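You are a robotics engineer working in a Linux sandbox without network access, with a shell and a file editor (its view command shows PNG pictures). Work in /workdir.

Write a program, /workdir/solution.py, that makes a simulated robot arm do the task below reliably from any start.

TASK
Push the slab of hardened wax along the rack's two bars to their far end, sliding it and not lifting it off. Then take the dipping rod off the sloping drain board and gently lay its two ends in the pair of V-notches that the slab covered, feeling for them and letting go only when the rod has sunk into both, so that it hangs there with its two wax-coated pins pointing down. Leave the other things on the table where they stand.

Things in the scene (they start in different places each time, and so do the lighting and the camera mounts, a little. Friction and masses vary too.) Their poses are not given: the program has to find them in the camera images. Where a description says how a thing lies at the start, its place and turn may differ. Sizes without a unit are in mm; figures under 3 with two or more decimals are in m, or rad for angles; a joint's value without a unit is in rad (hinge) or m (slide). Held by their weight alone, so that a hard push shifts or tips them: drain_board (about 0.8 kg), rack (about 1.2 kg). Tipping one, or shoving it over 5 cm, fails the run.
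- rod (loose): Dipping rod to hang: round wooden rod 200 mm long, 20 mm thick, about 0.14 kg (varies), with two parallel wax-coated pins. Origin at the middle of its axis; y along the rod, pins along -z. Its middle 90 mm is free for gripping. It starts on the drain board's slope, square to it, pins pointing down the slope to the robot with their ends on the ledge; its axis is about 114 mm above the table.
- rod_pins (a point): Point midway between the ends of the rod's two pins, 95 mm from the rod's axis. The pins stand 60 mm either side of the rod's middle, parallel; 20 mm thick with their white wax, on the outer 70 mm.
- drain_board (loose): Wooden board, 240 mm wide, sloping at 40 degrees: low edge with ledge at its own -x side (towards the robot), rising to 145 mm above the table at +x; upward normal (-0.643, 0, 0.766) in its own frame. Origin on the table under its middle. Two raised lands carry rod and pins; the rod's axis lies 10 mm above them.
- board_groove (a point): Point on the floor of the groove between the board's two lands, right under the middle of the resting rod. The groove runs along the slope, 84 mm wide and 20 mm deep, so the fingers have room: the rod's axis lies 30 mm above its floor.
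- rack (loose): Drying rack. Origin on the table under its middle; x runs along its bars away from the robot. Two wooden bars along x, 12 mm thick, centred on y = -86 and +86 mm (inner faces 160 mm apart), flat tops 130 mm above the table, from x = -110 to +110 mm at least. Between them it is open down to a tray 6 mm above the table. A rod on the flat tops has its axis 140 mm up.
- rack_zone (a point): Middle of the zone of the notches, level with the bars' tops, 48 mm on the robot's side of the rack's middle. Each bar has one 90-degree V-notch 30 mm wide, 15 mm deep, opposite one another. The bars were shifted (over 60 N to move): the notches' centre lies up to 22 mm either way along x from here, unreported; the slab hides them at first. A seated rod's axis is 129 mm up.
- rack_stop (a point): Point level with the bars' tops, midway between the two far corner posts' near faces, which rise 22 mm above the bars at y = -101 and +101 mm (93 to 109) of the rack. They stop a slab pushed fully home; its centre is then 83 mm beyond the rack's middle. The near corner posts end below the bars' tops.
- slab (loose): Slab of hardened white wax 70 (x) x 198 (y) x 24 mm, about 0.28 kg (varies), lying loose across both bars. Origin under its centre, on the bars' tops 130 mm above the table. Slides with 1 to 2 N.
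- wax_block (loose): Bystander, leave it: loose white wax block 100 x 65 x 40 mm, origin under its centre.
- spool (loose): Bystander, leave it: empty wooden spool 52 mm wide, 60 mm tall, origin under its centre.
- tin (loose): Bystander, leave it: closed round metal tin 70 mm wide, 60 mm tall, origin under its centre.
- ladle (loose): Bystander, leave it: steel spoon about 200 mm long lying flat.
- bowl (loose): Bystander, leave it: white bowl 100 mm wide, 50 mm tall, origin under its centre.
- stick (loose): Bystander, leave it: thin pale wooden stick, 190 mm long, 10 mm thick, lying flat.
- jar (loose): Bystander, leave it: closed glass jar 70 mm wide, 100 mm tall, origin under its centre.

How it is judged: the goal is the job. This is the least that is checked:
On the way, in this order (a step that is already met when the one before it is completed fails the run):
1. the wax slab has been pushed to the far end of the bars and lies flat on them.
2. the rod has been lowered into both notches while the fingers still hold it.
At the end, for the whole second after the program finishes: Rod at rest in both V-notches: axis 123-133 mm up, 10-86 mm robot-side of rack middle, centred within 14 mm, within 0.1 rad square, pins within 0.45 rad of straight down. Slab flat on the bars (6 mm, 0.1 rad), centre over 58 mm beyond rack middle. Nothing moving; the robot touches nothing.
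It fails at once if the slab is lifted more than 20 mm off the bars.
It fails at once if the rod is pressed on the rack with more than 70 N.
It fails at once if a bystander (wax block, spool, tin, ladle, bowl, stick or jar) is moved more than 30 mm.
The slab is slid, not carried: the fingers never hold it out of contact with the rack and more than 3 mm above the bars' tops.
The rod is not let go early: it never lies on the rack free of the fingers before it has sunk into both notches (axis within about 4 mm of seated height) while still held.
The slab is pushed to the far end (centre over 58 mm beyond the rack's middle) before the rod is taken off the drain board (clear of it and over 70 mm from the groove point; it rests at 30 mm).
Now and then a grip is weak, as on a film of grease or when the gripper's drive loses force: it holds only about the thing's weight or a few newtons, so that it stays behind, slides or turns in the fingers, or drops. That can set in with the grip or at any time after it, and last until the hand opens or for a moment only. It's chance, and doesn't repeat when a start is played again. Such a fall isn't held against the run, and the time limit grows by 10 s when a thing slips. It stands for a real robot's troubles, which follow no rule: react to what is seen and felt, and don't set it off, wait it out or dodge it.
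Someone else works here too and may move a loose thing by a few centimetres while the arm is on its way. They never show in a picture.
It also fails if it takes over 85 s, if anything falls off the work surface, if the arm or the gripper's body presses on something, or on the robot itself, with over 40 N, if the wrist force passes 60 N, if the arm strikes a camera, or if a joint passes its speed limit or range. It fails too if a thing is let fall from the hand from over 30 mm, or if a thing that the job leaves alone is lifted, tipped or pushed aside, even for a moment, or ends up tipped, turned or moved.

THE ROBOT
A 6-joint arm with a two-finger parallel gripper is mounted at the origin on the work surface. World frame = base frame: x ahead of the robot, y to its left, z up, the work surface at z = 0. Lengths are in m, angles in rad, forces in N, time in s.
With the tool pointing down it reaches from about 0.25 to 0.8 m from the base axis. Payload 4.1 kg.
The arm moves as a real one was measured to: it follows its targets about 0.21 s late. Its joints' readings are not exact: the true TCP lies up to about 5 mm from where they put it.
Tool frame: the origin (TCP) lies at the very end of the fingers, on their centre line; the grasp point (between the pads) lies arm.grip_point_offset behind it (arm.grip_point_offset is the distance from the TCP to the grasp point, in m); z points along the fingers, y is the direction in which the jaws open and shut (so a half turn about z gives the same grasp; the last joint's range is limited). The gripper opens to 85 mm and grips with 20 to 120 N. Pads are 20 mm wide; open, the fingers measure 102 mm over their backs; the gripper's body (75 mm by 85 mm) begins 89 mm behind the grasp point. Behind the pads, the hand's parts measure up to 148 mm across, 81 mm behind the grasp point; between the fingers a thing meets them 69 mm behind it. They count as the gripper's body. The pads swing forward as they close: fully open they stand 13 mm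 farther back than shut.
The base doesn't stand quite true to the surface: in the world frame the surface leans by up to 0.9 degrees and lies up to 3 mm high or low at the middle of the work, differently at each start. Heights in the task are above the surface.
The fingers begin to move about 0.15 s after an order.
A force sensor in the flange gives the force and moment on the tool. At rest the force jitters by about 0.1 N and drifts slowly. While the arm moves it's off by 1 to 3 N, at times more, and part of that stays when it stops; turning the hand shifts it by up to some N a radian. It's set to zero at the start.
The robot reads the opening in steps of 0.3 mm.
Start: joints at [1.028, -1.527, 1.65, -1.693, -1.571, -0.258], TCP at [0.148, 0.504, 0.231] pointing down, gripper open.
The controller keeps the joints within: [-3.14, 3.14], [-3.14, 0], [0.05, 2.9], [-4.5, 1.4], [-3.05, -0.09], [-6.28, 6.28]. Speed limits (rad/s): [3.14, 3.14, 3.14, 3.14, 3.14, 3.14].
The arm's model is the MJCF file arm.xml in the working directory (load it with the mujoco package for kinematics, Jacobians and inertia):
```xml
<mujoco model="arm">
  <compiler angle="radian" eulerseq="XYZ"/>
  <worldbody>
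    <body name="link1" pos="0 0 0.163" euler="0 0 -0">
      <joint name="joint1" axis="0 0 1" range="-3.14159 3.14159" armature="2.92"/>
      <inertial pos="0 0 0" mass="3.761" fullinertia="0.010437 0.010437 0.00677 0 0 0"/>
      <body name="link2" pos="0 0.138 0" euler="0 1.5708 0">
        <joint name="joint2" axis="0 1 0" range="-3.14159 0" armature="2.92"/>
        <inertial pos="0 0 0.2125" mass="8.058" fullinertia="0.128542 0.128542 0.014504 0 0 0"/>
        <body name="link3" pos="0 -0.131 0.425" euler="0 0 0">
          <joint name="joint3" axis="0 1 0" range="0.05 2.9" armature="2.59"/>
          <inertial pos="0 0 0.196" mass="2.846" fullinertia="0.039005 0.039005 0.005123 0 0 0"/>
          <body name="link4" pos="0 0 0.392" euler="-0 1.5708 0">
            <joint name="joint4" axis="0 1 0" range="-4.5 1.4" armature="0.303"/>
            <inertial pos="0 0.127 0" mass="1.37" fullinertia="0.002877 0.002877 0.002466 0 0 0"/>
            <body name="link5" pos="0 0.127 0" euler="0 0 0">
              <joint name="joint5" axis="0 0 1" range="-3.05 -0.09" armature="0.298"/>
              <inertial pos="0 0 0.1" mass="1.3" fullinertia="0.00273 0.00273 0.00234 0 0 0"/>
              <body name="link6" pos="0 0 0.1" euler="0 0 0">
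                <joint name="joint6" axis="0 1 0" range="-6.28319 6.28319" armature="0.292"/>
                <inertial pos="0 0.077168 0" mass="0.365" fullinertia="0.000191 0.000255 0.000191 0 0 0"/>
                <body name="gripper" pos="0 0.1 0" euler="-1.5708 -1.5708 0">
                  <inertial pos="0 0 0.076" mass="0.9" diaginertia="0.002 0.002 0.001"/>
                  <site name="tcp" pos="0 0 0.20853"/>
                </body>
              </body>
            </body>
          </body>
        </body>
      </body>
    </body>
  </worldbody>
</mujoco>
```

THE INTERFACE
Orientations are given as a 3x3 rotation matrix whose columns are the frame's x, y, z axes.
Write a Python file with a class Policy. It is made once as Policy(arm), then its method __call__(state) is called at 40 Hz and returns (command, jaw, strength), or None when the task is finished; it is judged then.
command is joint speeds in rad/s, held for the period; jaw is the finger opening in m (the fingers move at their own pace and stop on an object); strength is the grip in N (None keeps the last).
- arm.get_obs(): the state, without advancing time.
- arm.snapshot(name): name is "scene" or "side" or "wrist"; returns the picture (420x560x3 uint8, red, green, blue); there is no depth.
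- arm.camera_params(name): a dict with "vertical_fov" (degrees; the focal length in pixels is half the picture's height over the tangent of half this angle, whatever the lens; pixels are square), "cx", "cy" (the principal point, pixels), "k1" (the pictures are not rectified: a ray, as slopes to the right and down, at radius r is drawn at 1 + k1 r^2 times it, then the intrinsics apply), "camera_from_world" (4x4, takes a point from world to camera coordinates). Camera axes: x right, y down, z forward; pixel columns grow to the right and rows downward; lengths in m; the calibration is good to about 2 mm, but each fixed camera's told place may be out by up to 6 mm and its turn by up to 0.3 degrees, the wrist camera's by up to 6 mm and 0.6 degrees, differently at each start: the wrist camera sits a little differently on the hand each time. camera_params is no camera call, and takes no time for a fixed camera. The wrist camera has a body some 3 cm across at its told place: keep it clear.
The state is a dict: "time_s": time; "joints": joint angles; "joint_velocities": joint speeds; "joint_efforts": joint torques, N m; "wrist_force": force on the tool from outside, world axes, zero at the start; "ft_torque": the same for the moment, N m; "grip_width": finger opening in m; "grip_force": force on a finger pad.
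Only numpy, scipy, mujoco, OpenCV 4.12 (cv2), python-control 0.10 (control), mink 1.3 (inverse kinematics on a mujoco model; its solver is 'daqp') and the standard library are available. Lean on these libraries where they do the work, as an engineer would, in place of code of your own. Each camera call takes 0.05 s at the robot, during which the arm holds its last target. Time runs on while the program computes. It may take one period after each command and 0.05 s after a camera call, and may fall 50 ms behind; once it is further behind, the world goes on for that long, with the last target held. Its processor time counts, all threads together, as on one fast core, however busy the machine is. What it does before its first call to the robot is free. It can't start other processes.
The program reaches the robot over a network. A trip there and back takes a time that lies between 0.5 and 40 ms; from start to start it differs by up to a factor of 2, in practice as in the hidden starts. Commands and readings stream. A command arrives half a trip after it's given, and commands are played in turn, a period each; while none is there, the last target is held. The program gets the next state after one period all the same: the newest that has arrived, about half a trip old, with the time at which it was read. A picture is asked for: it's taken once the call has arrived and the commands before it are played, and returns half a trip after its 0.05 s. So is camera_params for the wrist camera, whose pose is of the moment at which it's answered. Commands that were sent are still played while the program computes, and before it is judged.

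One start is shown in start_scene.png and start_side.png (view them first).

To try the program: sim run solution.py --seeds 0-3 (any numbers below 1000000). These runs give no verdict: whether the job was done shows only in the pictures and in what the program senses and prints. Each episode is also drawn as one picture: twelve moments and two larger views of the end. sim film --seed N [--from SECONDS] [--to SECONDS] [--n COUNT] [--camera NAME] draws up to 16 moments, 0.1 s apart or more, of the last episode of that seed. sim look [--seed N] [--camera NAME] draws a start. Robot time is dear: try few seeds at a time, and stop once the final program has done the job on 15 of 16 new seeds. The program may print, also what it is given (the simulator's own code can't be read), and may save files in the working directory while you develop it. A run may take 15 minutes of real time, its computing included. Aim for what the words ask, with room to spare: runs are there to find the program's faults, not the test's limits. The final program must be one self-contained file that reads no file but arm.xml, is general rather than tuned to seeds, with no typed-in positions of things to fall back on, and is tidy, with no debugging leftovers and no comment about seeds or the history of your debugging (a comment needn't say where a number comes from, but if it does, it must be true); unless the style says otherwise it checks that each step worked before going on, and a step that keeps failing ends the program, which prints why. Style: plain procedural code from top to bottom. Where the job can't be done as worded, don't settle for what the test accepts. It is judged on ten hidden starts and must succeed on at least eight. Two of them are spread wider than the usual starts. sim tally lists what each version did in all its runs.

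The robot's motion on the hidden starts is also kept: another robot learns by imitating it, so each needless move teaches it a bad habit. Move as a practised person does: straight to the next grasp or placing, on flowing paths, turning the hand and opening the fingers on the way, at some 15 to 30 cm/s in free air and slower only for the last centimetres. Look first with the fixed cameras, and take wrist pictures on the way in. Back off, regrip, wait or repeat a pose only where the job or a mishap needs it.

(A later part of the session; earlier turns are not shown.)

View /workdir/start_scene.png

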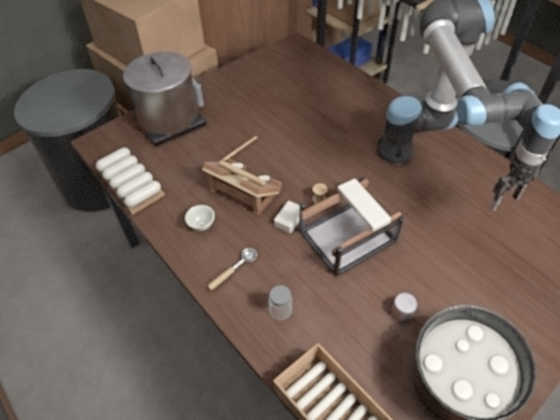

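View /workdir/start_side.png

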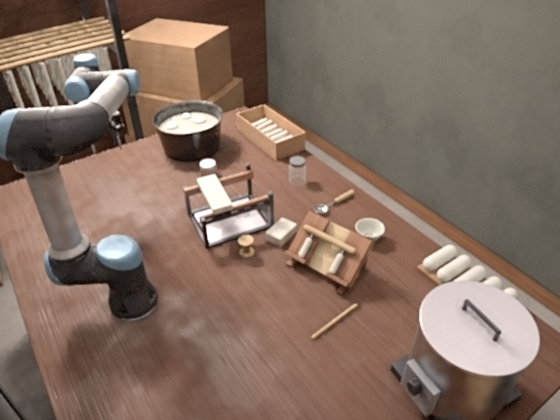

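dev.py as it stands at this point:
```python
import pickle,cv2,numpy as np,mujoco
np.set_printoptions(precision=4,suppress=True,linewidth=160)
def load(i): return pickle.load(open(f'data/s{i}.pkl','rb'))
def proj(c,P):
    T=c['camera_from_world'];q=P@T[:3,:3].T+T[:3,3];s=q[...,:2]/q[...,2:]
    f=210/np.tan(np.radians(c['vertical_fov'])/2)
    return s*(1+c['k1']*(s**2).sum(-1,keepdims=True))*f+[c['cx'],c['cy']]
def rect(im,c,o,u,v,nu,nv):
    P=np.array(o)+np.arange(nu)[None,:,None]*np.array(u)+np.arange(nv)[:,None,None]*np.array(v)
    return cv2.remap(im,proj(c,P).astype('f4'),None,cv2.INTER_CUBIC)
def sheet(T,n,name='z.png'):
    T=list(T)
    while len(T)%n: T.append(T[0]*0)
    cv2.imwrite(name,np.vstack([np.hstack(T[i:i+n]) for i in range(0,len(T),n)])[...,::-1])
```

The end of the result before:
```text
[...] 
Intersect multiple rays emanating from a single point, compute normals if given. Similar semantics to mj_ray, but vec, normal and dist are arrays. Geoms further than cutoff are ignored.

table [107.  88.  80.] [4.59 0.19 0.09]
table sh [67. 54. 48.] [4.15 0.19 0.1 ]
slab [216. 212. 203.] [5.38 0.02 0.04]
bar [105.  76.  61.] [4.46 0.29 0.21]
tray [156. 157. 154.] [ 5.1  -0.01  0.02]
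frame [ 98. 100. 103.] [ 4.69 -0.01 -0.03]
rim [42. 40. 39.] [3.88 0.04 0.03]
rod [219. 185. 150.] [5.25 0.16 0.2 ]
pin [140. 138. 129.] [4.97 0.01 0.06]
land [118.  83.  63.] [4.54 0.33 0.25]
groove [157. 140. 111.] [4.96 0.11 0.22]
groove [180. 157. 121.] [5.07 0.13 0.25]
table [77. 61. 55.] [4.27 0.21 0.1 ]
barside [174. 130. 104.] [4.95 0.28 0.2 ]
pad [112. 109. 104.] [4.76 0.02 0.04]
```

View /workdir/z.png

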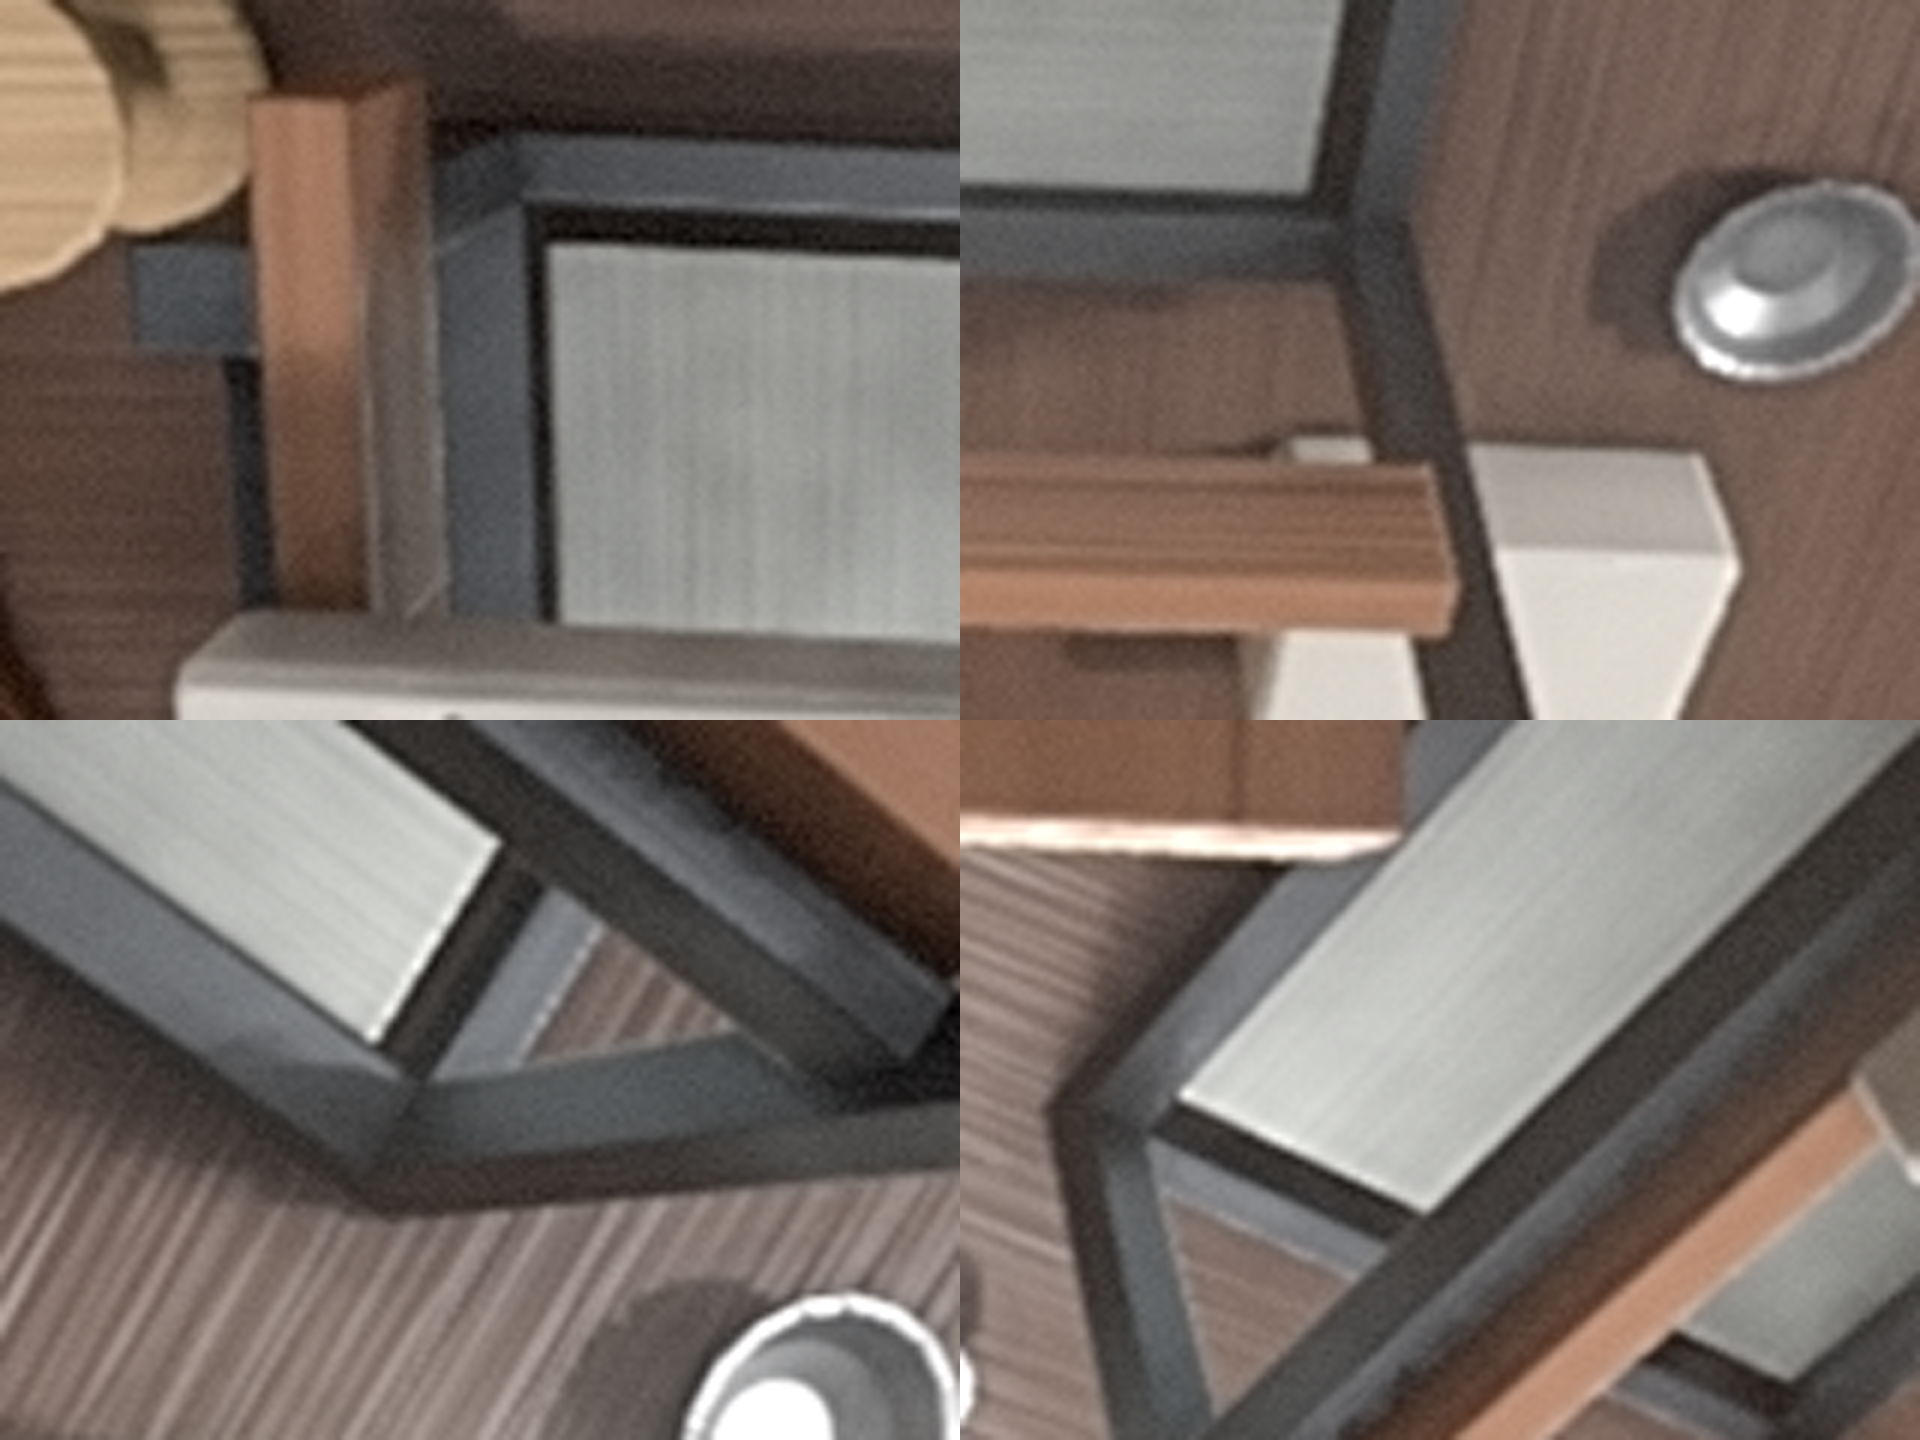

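```bash
cd /workdir; cat > p1.py <<'E'
"""Push the wax slab to the rack's far end, then hang the dipping rod in the uncovered notches.

Seeing: box and capsule models of the things are fitted to the edges in the pictures. One Kalman
filter holds their poses together with the errors of the camera mounts and the lean of the table.
Moving: the hand follows a sum of overlapping minimum-jerk strokes, so that corrections from
pictures taken on the way blend into the motion.
"""
import itertools
from types import SimpleNamespace

import cv2
import mujoco
import numpy as np
from scipy.spatial.transform import Rotation

cv2.setNumThreads(1)

DT = 0.025
OPEN = 0.085
SLOPE = np.radians(40)
BAR_TOP = 0.130
SEATED = 0.129          # height of the rod's axis in the notches
NOTCH_X = -0.048        # the notches' place along the bars
SLAB_HALF = 0.035
SLAB_HOME = 0.083
ROD_ON_BOARD = 0.114    # height of the rod's axis on the drain board


class Failure(Exception):
    """A step that cannot be completed."""


def rot(axes, *angles):
    """Rotation by the angles about the named axes, each carried along by those before it."""
    R = np.eye(3)
    for axis, angle in zip(axes, angles):
        R = R @ cv2.Rodrigues(np.eye(3)["xyz".index(axis)] * angle)[0]
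    return R


def frame(p=(0, 0, 0), R=np.eye(3)):
    T = np.eye(4)
    T[:3, :3], T[:3, 3] = R, p
    return T


def apply(T, points):
    return np.asarray(points) @ T[:3, :3].T + T[:3, 3]


def unit(v):
    return v / (np.linalg.norm(v, axis=-1, keepdims=True) + 1e-9)


def heading(T):
    return np.arctan2(T[1, 0], T[0, 0])


# ---------------------------------------------------------------- models of the arm and the things

# Colours as (log brightness, log red/green, log green/blue), and how much a difference in each counts.
COLOURS = {"table": (4.6, 0.19, 0.09), "wax": (5.2, 0.02, 0.05), "wood": (4.8, 0.30, 0.22),
           "rod": (5.2, 0.16, 0.21), "groove": (4.95, 0.12, 0.23), "steel": (4.2, 0.0, -0.01),
           "tray": (5.1, 0.0, 0.02), "pad": (4.7, 0.03, 0.04), "robot": (4.4, 0.0, 0.0)}
COLOUR_GAIN = np.array([2.5, 7.0, 9.0])
MATERIALS = list(COLOURS)
PALETTE = np.array(list(COLOURS.values())) * COLOUR_GAIN

# Each tracked frame: its parent, and the doubt about it at first (x, y, z in mm, then turns in mrad).
FRAMES = {"scene": (None, (4, 4, 4, 4, 4, 4)), "side": (None, (4, 4, 4, 4, 4, 4)),
          "hand": (None, (0.7, 0.7, 0.7, 1.5, 1.5, 1.5)), "wrist": ("hand", (4, 4, 4, 7, 7, 7)),
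          "left": ("hand", (0,) * 6), "right": ("hand", (0,) * 6),
          "table": (None, (0, 0, 3, 9, 9, 0)),
          "rack": ("table", (10, 10, 0.5, 2, 2, 60)), "bars": ("rack", (13, 0, 0, 0, 0, 0)),
          "slab": ("rack", (10, 4, 0, 0, 0, 40)), "board": ("table", (10, 10, 1, 2, 2, 60)),
          "rod": ("board", (0.5, 5, 1, 10, 10, 5))}
SLOT = {name: slice(6 * i, 6 * i + 6) for i, name in enumerate(FRAMES)}

# Capsules round the arm's links: body, both ends and radius in mm.
LINKS = {"base": ("world", (0, 0, 0), (0, 0, 180), 65),
         "shoulder": ("link2", (0, -100, 0), (0, 20, 0), 60),
         "upper_arm": ("link2", (0, 0, 0), (0, 0, 425), 52),
         "forearm": ("link3", (0, 0, 0), (0, 0, 390), 42),
         "wrist1": ("link4", (0, -20, 0), (0, 120, 0), 40),
         "wrist2": ("link5", (0, 0, -20), (0, 0, 100), 40),
         "wrist3": ("link5", (0, -20, 100), (0, 60, 100), 40),
         "palm": ("gripper", (0, 0, -20), (0, 0, 60), 38)}


def describe_things():
    """The parts of all things, in the things' own frames. The board's lies under the resting rod."""
    parts = []

    def box(body, material, x, y, z, T=np.eye(4)):
        low, high = np.sort([x, y, z]).T / 1000
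        parts.append(SimpleNamespace(body=body, material=material, round=False,
                                     T=T @ frame((low + high) / 2), size=(high - low) / 2))

    def capsule(material, centre, R, length):
        parts.append(SimpleNamespace(body="rod", material=material, round=True,
                                     T=frame(centre, R), size=np.array([0.01, length / 2 - 0.01, 0])))

    slope = frame((0, 0, ROD_ON_BOARD), rot("y", -SLOPE))
    box("slab", "wax", (-35, 35), (-99, 99), (0, 24))
    box("rack", "tray", (-118, 118), (-93, 93), (0, 6))
    box("board", "groove", (-105, 60), (-120, 120), (-40, -30), slope)
    capsule("rod", (0, 0, 0), rot("x", np.pi / 2), 0.2)
    box("hand", "robot", (-36, 36), (-44, 44), (-150, -106))
    for s, finger in ((-1, "left"), (1, "right")):
        rail, bar, land = (93 * s, 109 * s), (80 * s, 92 * s), (42 * s, 120 * s)
        box("rack", "steel", (118, 134), rail, (0, 152))
        box("rack", "steel", (-134, -118), rail, (0, 122))
        box("rack", "steel", (-118, 118), rail, (0, 16))
        box("rack", "steel", (118 * s, 134 * s), (-93, 93), (0, 16))
        box("rack", "steel", (-118, 118), (93 * s, 101 * s), (100, 116))
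        box("bars", "wood", (-132, -63), bar, (100, 130))
        box("bars", "wood", (-33, 132), bar, (100, 130))
        box("bars", "wood", (-63, -33), bar, (100, 115))
        for x in (NOTCH_X - 0.015, NOTCH_X + 0.015):
            box("bars", "wood", (-10.6, 10.6), bar, (-10.6, 10.6), frame((x, 0, 0.115), rot("y", np.pi / 4)))
        box("board", "wood", (-105, 60), land, (-30, -10), slope)
        box("board", "wood", (-105, -95), land, (-10, 8), slope)
        capsule("wax", (0, 0.06 * s, -0.06), np.eye(3), 0.07)
        box(finger, "pad", (-11, 11), (0, 7 * s), (-37, 0))
        box(finger, "robot", (-15, 15), (-2 * s, 27 * s), (-60, -35))
        box(finger, "robot", (-22, 22), (-2 * s, 48 * s), (-106, -44))
        box(finger, "robot", (-22, 22), (-28 * s, 0), (-106, -65))
    return parts


def edge_samples(part, spacing=0.008):
    """Rows of (point, direction, radius, is_cap) along a box's edges or along a capsule's axis."""
    def along(half):
        n = max(1, round(2 * half / spacing))
        return ((np.arange(n) + 0.5) * 2 / n - 1) * half

    axes, rows = np.eye(3), []
    if part.round:
        radius, half = part.size[:2]
        for s in (-1, 1):
            rows += [(*axes[2] * t, *axes[2] * s, radius, 0) for t in along(half)]
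            rows += [(*axes[2] * s * half, *unit(axes[2] * s + lean), radius, 1)
                     for lean in (0, *axes[:2] / 2, *-axes[:2] / 2)]
    else:
        for i, a, b in itertools.product(range(3), (-1, 1), (-1, 1)):
            corner = (a * axes[i - 1] + b * axes[i - 2]) * part.size
            rows += [(*corner + t * axes[i], *axes[i], 0, 0) for t in along(part.size[i])]
    rows = np.array(rows)
    rows[:, :3], rows[:, 3:6] = apply(part.T, rows[:, :3]), rows[:, 3:6] @ part.T[:3, :3].T
    return rows


def quaternion(T):
    q = np.zeros(4)
    mujoco.mju_mat2Quat(q, T[:3, :3].ravel())
    return q


def make_world():
    """One MuJoCo model for kinematics, clearances and lines of sight, and the filter's state."""
    spec = mujoco.MjSpec.from_file("arm.xml")
    spec.nuser_geom = 1
    shape = mujoco.mjtGeom
    for name, (body, a, b, radius) in LINKS.items():
        spec.body(body).add_geom(name=name, type=shape.mjGEOM_CAPSULE, fromto=np.r_[a, b] / 1000,
                                 size=[radius / 1000, 0, 0], userdata=[MATERIALS.index("robot")])
    parts, edges = describe_things(), {}
    for name in dict.fromkeys(part.body for part in parts):
        body = spec.worldbody.add_body(name=name, mocap=True)
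        own = [part for part in parts if part.body == name]
        for part in own:
            body.add_geom(type=shape.mjGEOM_CAPSULE if part.round else shape.mjGEOM_BOX, size=part.size,
                          pos=part.T[:3, 3], quat=quaternion(part.T), userdata=[MATERIALS.index(part.material)])
        edges[name] = np.vstack([np.zeros((0, 8))] + [edge_samples(p) for p in own if p.material != "robot"])
    model = spec.compile()
    w = SimpleNamespace(model=model, data=mujoco.MjData(model), edges=edges, lens={},
                        material=np.r_[model.geom_user[:, 0], MATERIALS.index("table")].astype(int),
                        parent={name: parent for name, (parent, _) in FRAMES.items()},
                        local={name: np.eye(4) for name in FRAMES},
                        cov=np.diag(np.concatenate([doubt for _, doubt in FRAMES.values()]) ** 2 / 1e6))
    w.local["slab"] = frame((NOTCH_X, 0, BAR_TOP))
    w.local["rod"] = frame((0, 0, ROD_ON_BOARD), rot("y", np.pi / 2 - SLOPE))
    return w


def lineage(w, name):
    return [] if name is None else [name] + lineage(w, w.parent[name])


def pose(w, name):
    """A tracked frame in world coordinates."""
    return np.eye(4) if name is None else pose(w, w.parent[name]) @ w.local[name]


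def set_pose(w, name, T):
    w.local[name] = np.linalg.solve(pose(w, w.parent[name]), T)


def loosen(w, name, doubt):
    w.cov[SLOT[name], SLOT[name]] += np.diag(np.square(doubt)) / 1e6


def forget(w, name, doubt):
    w.cov[SLOT[name]] = w.cov[:, SLOT[name]] = 0
    loosen(w, name, doubt)


def forward(w, q):
    w.data.qpos[:] = q
    mujoco.mj_kinematics(w.model, w.data)
    return frame(w.data.site_xpos[0], w.data.site_xmat[0].reshape(3, 3))


def inverse(w, T, q):
    """The joints nearest to q that put the TCP at T, or None."""
    J = np.zeros((6, 6))
    for _ in range(30):
        now = forward(w, q)
        error = np.r_[T[:3, 3] - now[:3, 3], cv2.Rodrigues(T[:3, :3] @ now[:3, :3].T)[0].ravel()]
        if abs(error).max() < 1e-6:
            return q
        mujoco.mj_comPos(w.model, w.data)
        mujoco.mj_jacSite(w.model, w.data, J[:3], J[3:], 0)
        step = J.T @ np.linalg.solve(J @ J.T + 1e-6 * np.eye(6), error)
        q = q + step / max(1, abs(step).max() / 0.4)
    return None


def pad_retreat(opening):
    """How far the fingertips stand behind the TCP at this opening."""
    return 0.0568 - np.sqrt(0.0571 ** 2 - (opening / 2 - 0.0055) ** 2)


# ---------------------------------------------------------------- seeing

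def make_view(camera, picture, joints, opening):
    logs = cv2.log(cv2.GaussianBlur(picture.astype(np.float32), (5, 5), 0.8) + 8)
    mix = np.array([[1 / 3, 1 / 3, 1 / 3], [1, -1, 0], [0, 1, -1]]) * COLOUR_GAIN[:, None]
    return SimpleNamespace(camera=camera, picture=picture, colour=cv2.transform(logs, mix),
                           joints=joints, opening=opening)


def project(lens, x, y, z):
    """Pixel columns and rows of points given in the camera's frame."""
    z = np.maximum(z, 0.02)
    x, y = x / z, y / z
    scale = lens.focal * (1 + lens.k1 * np.minimum(x * x + y * y, 1.5))
    return x * scale + lens.cx, y * scale + lens.cy


def pixels(w, view, points):
    inside = apply(np.linalg.inv(pose(w, view.camera)), points)
    return np.stack(project(w.lens[view.camera], *inside.T), axis=1)


def sample(image, u, v):
    return cv2.remap(image, np.atleast_2d(u).astype(np.float32), np.atleast_2d(v).astype(np.float32),
                     cv2.INTER_LINEAR, borderMode=cv2.BORDER_REPLICATE)


def stage(w, view):
    """Set the model up as things stood when the picture was taken."""
    w.local["hand"] = forward(w, view.joints)
    for s, finger in ((-1, "left"), (1, "right")):
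        w.local[finger] = frame((0, s * view.opening / 2, -pad_retreat(view.opening)))
    place_bodies(w)


def place_bodies(w):
    for i, name in enumerate(w.edges):
        T = pose(w, name)
        w.data.mocap_pos[i], w.data.mocap_quat[i] = T[:3, 3], quaternion(T)
    mujoco.mj_kinematics(w.model, w.data)


def visible_edges(w, view, names):
    """The edge points of these bodies that should show, with the change of colour across each."""
    eye = pose(w, view.camera)[:3, 3]
    rows = np.vstack([w.edges[name] for name in names])
    owner = np.repeat(np.arange(len(names)), [len(w.edges[name]) for name in names])
    point = np.vstack([apply(pose(w, name), w.edges[name][:, :3]) for name in names])
    along = np.vstack([w.edges[name][:, 3:6] @ pose(w, name)[:3, :3].T for name in names])
    ray = unit(point - eye)
    across = unit(np.cross(ray, along))
    across = np.where(rows[:, 7:] > 0, np.cross(across, ray), across)
    point = point + rows[:, 6:7] * across
    pixel_size = np.linalg.norm(point - eye, axis=1, keepdims=True) / w.lens[view.camera].focal

    rays = unit(np.vstack([point - eye + s * pixel_size * across for s in (-2, -0.1, 0.1, 2)]))
    hit, distance, normal = np.zeros(len(rays), np.int32), np.zeros(len(rays)), np.zeros(rays.size)
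    mujoco.mj_multiRay(w.model, w.data, eye, rays.ravel(), None, True, -1, hit, distance, normal, len(rays), 5)
    material, normal = w.material[hit].reshape(4, -1), normal.reshape(4, -1, 3)
    nearest = np.where(hit < 0, 5, distance).reshape(4, -1)[1:3].min(axis=0)
    crease = (normal[1] * normal[2]).sum(axis=1) < 0.9
    crease &= (normal[0] * normal[1] + normal[2] * normal[3]).sum(axis=1) > 1.9
    crease &= material[1] == MATERIALS.index("wood")
    uv = pixels(w, view, point)
    keep = (nearest > np.linalg.norm(point - eye, axis=1) - 0.004) & ((material[1] != material[2]) | crease)
    keep &= (material[0] == material[1]) & (material[2] == material[3])
    keep &= (material != MATERIALS.index("robot")).all(axis=0)
    keep &= ((uv > 6) & (uv < np.array(view.picture.shape[1::-1]) - 7)).all(axis=1)
    return SimpleNamespace(point=point[keep], across=across[keep], owner=owner[keep], pixel_size=pixel_size[keep],
                           contrast=unit(PALETTE[material[2]] - PALETTE[material[1]])[keep])


def find_edges(w, view, edges, reach):
    """Look across each model edge, up to reach pixels. Returns how far off it shows, and how clearly."""
    start = pixels(w, view, edges.point)
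    way = pixels(w, view, edges.point + edges.pixel_size * edges.across) - start
    steps = np.arange(-reach - 2, reach + 2.1, 0.5)
    u, v = start[:, :1] + way[:, :1] * steps, start[:, 1:] + way[:, 1:] * steps
    rgb = sum(sample(view.picture, u + s * way[:, 1:], v - s * way[:, :1]).astype(np.float32)
              for s in (-1.5, 0, 1.5))
    slope = (rgb[:, 6:-2] + rgb[:, 5:-3] - rgb[:, 3:-5] - rgb[:, 2:-6]) / (rgb.mean(axis=(1, 2), keepdims=True) + 30)
    strength = np.linalg.norm(slope @ np.float32([[0.33, 1.5, 0], [0.33, -1.5, 1.5], [0.33, 0, -1.5]]), axis=2)
    colour = sample(view.colour, u, v)
    agreement = np.clip(np.einsum("nsc,nc->ns", colour[:, 8:] - colour[:, :-8], edges.contrast), 0, 1.2)
    agreement[~edges.contrast.any(axis=1)] = 0.5
    before, here, after = strength[:, :-2], strength[:, 1:-1], strength[:, 2:]
    clarity = ((here >= before) & (here > after)) * here / (here + 0.3) * agreement[:, 1:-1]
    steps = steps[5:-5]
    best = np.arange(len(start)), np.argmax(clarity * np.exp(-0.5 * (steps / reach) ** 2), axis=1)
    fraction = (after - before)[best] / (2 * (2 * here - before - after)[best].clip(1e-6))
    return steps[best[1]] + 0.5 * fraction.clip(-1, 1), clarity[best]


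def edge_jacobian(w, view, names, edges):
    """Pixels by which each edge moves for a small change of each tracked frame."""
    J = np.zeros((len(edges.point), len(w.cov)))
    for name in FRAMES:
        sign = np.array([(name in lineage(w, body)) - (name in lineage(w, view.camera)) for body in names])
        if sign.any():
            T = pose(w, name)
            rows = np.hstack([edges.across @ T[:3, :3], np.cross(edges.point - T[:3, 3], edges.across) @ T[:3, :3]])
            J[:, SLOT[name]] = rows * sign[edges.owner, None] / edges.pixel_size
    return J


def fit(w, view, names, reaches=(8, 4, 2)):
    """Iterated Kalman update from the edges of these bodies. Returns the share found of each one's."""
    stage(w, view)
    forget(w, "hand", FRAMES["hand"][1])
    edges = visible_edges(w, view, names)
    if len(edges.point) < 6:
        return dict.fromkeys(names, 0.0)
    total = np.zeros(len(w.cov))
    J = edge_jacobian(w, view, names, edges)
    for reach in reaches:
        offset, clarity = find_edges(w, view, edges, reach)
        step = np.zeros(len(w.cov))
        for scale in (reach, reach / 2, reach / 3):
            weight = 0.7 * clarity / (1 + ((offset - J @ step) / scale) ** 2) ** 2
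            cov = np.linalg.solve(np.eye(len(w.cov)) + w.cov @ ((J.T * weight) @ J), w.cov)
            step = cov @ (J.T @ (weight * (offset + J @ total))) - total
        total += step
        before = [pose(w, name) for name in names]
        for name, slot in SLOT.items():
            w.local[name] = w.local[name] @ frame(step[slot][:3], cv2.Rodrigues(step[slot][3:])[0])
        for i, name in enumerate(names):
            own = edges.owner == i
            edges.point[own] = apply(pose(w, name) @ np.linalg.inv(before[i]), edges.point[own])
    w.cov = (cov + cov.T) / 2
    found = (clarity > 0.1) & (abs(offset - J @ step) < 1.2)
    return {name: found[edges.owner == i].sum() / max(6, (edges.owner == i).sum()) for i, name in enumerate(names)}


def match(w, view, names, shifts, margin=0.005, most=90):
    """How well the bodies' outlines agree with the picture (-1 to 1) if moved by each of the shifts."""
    stage(w, view)
    edges = visible_edges(w, view, names)
    chosen = np.flatnonzero(edges.contrast.any(axis=1))
    if len(chosen) < 6:
        return np.zeros(len(shifts))
    chosen = chosen[np.linspace(0, len(chosen) - 1, min(most, len(chosen))).astype(int)]
    T = np.linalg.inv(pose(w, view.camera))
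    shifts = np.float32(T[:3, :3] @ shifts.T)[:, :, None]
    sides = []
    for s in (-margin, margin):
        points = np.float32(apply(T, edges.point[chosen] + s * edges.across[chosen]).T)[:, None, :]
        sides.append(sample(view.colour, *project(w.lens[view.camera], *(points + shifts))))
    change = (sides[1] - sides[0]) * np.float32(edges.contrast[chosen])
    return np.clip(change @ np.ones(3, np.float32), -1, 1).sum(axis=1) / max(len(chosen), 20)


def grid(xs, ys, zs=(0.0,)):
    return np.stack(np.meshgrid(xs, ys, zs, indexing="ij"), axis=-1).reshape(-1, 3)


def span(half, step):
    n = round(half / step)
    return np.arange(-n, n + 1) * step


def search(w, views, names, shifts, turns=(0.0,), **options):
    """Move the first body, and those it carries, by the best matching shift and turn about the vertical."""
    start, best = pose(w, names[0]), (-np.inf, None)
    for turn in turns:
        T = frame(start[:3, 3], rot("z", turn) @ start[:3, :3])
        set_pose(w, names[0], T)
        score = np.mean([match(w, view, names, shifts, **options) for view in views], axis=0)
        if score.max() > best[0]:
            best = score.max(), frame(shifts[score.argmax()]) @ T
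    set_pose(w, names[0], best[1])
    return best[0]


def places_coloured(w, views, points, material, blur, count):
    """Those of the points at which all the views show most nearly the colour of the material."""
    likeness = []
    wanted = PALETTE[MATERIALS.index(material)] - PALETTE[MATERIALS.index("table")]
    for view in views:
        seen = sample(cv2.blur(view.colour, (blur, blur)), *pixels(w, view, points).T)[0]
        likeness.append(np.linalg.norm((seen - np.median(seen, axis=0) - wanted) * (0.6, 1, 1), axis=1))
    return points[np.argsort(np.sum(np.square(likeness), axis=0))[:count]]


RACK, BOARD, FINGERS = ["rack", "bars", "slab"], ["board", "rod"], ["left", "right"]
WORKSPACE = grid(np.arange(0.25, 0.8, 0.007), span(0.55, 0.007))


def survey(w, views):
    """Find the rack and the drain board anywhere within reach, from the fixed cameras."""
    middle = WORKSPACE.mean(axis=0)
    w.local["table"] = frame(middle)
    w.local["board"] = frame((0, 0, 10))
    for names, material, height, blur in ((RACK, "wax", 0.024, 11), (BOARD, "rod", 0, 3)):
        w.local[names[0]] = np.eye(4)
        mark = pose(w, names[-1])[:3, 3] + (0, 0, height)
        places = places_coloured(w, views, WORKSPACE + (0, 0, mark[2]), material, blur, 400)
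        trials = []
        for turn in span(0.9, 0.1):
            w.local[names[0]] = frame(R=rot("z", turn))
            shifts = (places - pose(w, names[-1])[:3, 3]) * (1, 1, 0)
            trials.append((search(w, views, names, shifts, margin=0.007), w.local[names[0]]))
        w.local[names[0]] = max(trials, key=lambda trial: trial[0])[1]
        body = names[:2]
        score = search(w, views, body, grid(span(0.028, 0.004), span(0.012, 0.004)), span(0.07, 0.035))
        if names is RACK:
            for name in ("slab", "bars"):
                search(w, views, [name], np.outer(span(0.024, 0.002), pose(w, "rack")[:3, 0]), most=300)
        shares = [fit(w, view, names, (4, 3, 2)) for view in views]
        print(names[0], round(score, 2), [np.round(list(s.values()), 2) for s in shares])  #DBG
        if score < 0.25:
            raise Failure(f"the fixed cameras do not show the {names[0]}")
E
cat > vd.py <<'E'
import os;os.environ['OPENBLAS_NUM_THREADS']='1'
from dev import *
import time,importlib,sys
S=importlib.import_module(os.environ.get('MOD','p1'))
from types import SimpleNamespace as NS
def world(cams,q):
    w=S.make_world()
    w.local['hand']=S.forward(w,q)
    for n,c in cams.items():
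        w.lens[n]=NS(focal=float(210/np.tan(np.radians(c['vertical_fov'])/2)),k1=c['k1'],cx=c['cx'],cy=c['cy'])
        S.set_pose(w,n,np.linalg.inv(c['camera_from_world']))
    return w
def draw(w,v,names,k=2,crop=None,stage=True):
    if stage:S.stage(w,v)
    else:S.forward(w,v.joints);S.place_bodies(w)
    e=S.visible_edges(w,v,names);im=cv2.resize(v.picture,None,fx=k,fy=k,interpolation=cv2.INTER_CUBIC)
    if len(e.point):
      for p,c in zip(S.pixels(w,v,e.point),e.contrast): cv2.circle(im,tuple(np.round((p+.5)*k-.5).astype(int)),1,(0,255,0) if c.any() else (0,200,255),-1)
    if crop:x,y,a,b=[int(c*k) for c in crop];im=im[y:y+b,x:x+a]
    return im
def xy(T):return np.r_[T[:3,3]*1000,np.degrees(S.heading(T))].round(1)
if __name__=='__main__':
  T=[]
  for i in range(16):
    d=load(i);q=d['st']['joints'];w=world({n:d[n][1] for n in('scene','side','wrist')},q)
    t=time.process_time();V=[S.make_view(n,d[n][0],q,.085) for n in('scene','side')]
    try:S.survey(w,V)
    except S.Failure as e:print(e)
    print(i,round(time.process_time()-t,2),xy(S.pose(w,'rack')),xy(w.local['slab']),xy(w.local['bars'])[0],xy(S.pose(w,'board')),xy(w.local['rod']))
    T.append(draw(w,V[i%2],S.RACK+S.BOARD,1.7,(140,110,290,220)))
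  sheet(T,4)
E
python vd.py
```

View /workdir/z.png

```text
rack 0.64 [array([0.86, 0.77, 0.62]), array([0.81, 0.68, 0.85])]
board 0.57 [array([0.81, 0.85]), array([0.75, 0.58])]
0 0.92 [ 467.5 -197.5   -0.7    5. ] [-46.5  -3.4 130.   -1.4] 17.0 [476.8  90.4   0.8 -24.6] [  0.1   2.2 114.2   0. ]
rack 0.56 [array([0.86, 0.85, 0.98]), array([0.64, 0.79, 0.69])]
board 0.57 [array([0.87, 1.  ]), array([0.66, 0.91])]
1 0.91 [483.4 131.3  -0.1  -2.1] [-48.1   1.5 130.   -0.3] -8.6 [ 461.9 -181.5   -0.1   25.1] [  0.9   2.5 114.9   0. ]
rack 0.56 [array([0.85, 0.67, 0.62]), array([0.77, 0.8 , 0.63])]
board 0.47 [array([0.75, 0.97]), array([0.79, 0.65])]
2 0.99 [ 468.4 -267.3   -5.1  -10.5] [-50.2  -0.2 130.    0.6] 18.5 [555.1 210.8   2.5   9.8] [  0.9   0.5 114.9  -0. ]
rack 0.53 [array([0.85, 0.67, 0.67]), array([0.65, 0.59, 0.71])]
board 0.5 [array([0.78, 0.96]), array([0.7, 0.7])]
3 1.25 [567.6 213.1   0.6  -8. ] [-48.2  -0.  130.    1.7] -6.6 [ 624.5 -188.6    1.4   13.1] [  0.9  -1.  114.7  -0. ]
rack 0.58 [array([0.96, 0.54, 0.63]), array([0.71, 0.8 , 0.62])]
board 0.52 [array([0.73, 0.82]), array([0.83, 0.56])]
4 1.08 [ 485.4 -253.1    1.    -7.8] [-50.9  -1.  130.   -0.4] 15.9 [517.8 289.2   0.7 -19.1] [ -0.2   2.4 114.1   0. ]
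rack 0.62 [array([0.86, 0.68, 0.88]), array([0.66, 0.62, 0.63])]
board 0.59 [array([0.76, 1.  ]), array([0.79, 0.83])]
5 1.23 [489.9 292.8   6.  -10.5] [-47.9   2.7 130.    1.4] -2.7 [ 551.  -237.2    0.4  -16.7] [  0.6   1.6 114.4  -0. ]
rack 0.72 [array([0.89, 0.75, 0.7 ]), array([0.8 , 0.75, 0.92])]
board 0.49 [array([0.77, 0.54]), array([0.65, 0.68])]
6 1.28 [ 515.8 -118.1    0.2   -3.9] [-51.2   2.4 130.    0.9] -17.9 [493.1 196.1   0.9  -5.3] [  0.2  -3.3 114.2   0. ]
rack 0.66 [array([0.94, 0.83, 0.72]), array([0.71, 0.45, 0.67])]
board 0.43 [array([0.75, 0.96]), array([0.52, 0.82])]
7 1.15 [449.2 316.8   3.2   7.6] [-50.7   0.2 130.   -0.1] 25.0 [ 630.9 -167.9    1.4    4. ] [  0.5  -1.7 114.5   0. ]
rack 0.57 [array([0.86, 0.41, 0.63]), array([0.81, 0.63, 0.71])]
board 0.43 [array([0.66, 0.92]), array([0.71, 0.58])]
8 1.16 [ 466.7 -196.9   -0.7   -3.3] [-50.8  -2.3 130.   -0.5] -10.4 [443.3 188.1  -0.7 -15.5] [ -0.   -2.9 114.2   0. ]
rack 0.5 [array([0.91, 0.59, 0.89]), array([0.47, 0.53, 0.49])]
board 0.43 [array([0.76, 1.  ]), array([0.6 , 0.61])]
9 0.98 [548.3  99.6   0.2   9.6] [-50.5   2.1 130.    1. ] -2.8 [ 541.5 -175.7    0.8    5.2] [  0.5   0.1 114.5  -0. ]
rack 0.56 [array([0.86, 0.6 , 0.85]), array([0.73, 0.72, 0.68])]
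board 0.5 [array([0.76, 0.98]), array([0.82, 0.77])]
10 0.99 [ 525.4 -178.4   -0.2    7.8] [-48.2   0.4 130.    1.8] -16.4 [560.3 145.6   2.    3.8] [  0.5   2.9 114.5   0. ]
rack 0.6 [array([0.91, 0.7 , 0.77]), array([0.82, 0.93, 0.49])]
board 0.51 [array([0.78, 0.96]), array([0.75, 0.8 ])]
11 0.9 [ 465.7 -283.9    0.7   -8.3] [-46.7  -2.3 130.    0.8] 8.6 [400.1 295.7   0.9   2.1] [  0.3  -1.1 114.2  -0.1]
rack 0.6 [array([0.86, 0.84, 0.87]), array([0.67, 0.54, 0.87])]
board 0.48 [array([0.85, 0.96]), array([0.92, 0.86])]
12 0.96 [466.2 349.4  -1.5  -9. ] [-49.9  -1.8 130.   -0.2] 0.4 [ 434.9 -254.7    2.7   -2.3] [  1.1  -3.6 114.8  -0. ]
rack 0.59 [array([0.9 , 0.66, 0.73]), array([0.68, 0.62, 0.64])]
board 0.58 [array([0.69, 1.  ]), array([0.72, 0.71])]
13 0.87 [543.3 121.7   1.2 -11.7] [-50.2  -2.  130.   -0.4] 3.9 [ 466.2 -146.     0.9   -6.3] [  0.7  -0.6 114.7  -0. ]
rack 0.5 [array([0.84, 0.85, 1.  ]), array([0.78, 0.67, 0.59])]
board 0.48 [array([0.81, 0.98]), array([0.71, 0.62])]
14 0.98 [511.7 200.4  -2.1   5.1] [-47.3   1.2 130.   -0.1] -10.6 [ 666.8 -113.9    0.     3.4] [  0.9   3.  114.9   0. ]
rack 0.38 [array([0.87, 0.53, 1.  ]), array([0.64, 0.59, 0.5 ])]
board 0.32 [array([0.77, 0.93]), array([0.73, 0.61])]
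15 0.96 [ 516.1 -144.6   -4.9   -4.2] [-48.    0.9 130.    1.8] 14.2 [517.  297.7  -0.2   9.5] [  0.7   2.  114.6   0. ]
```

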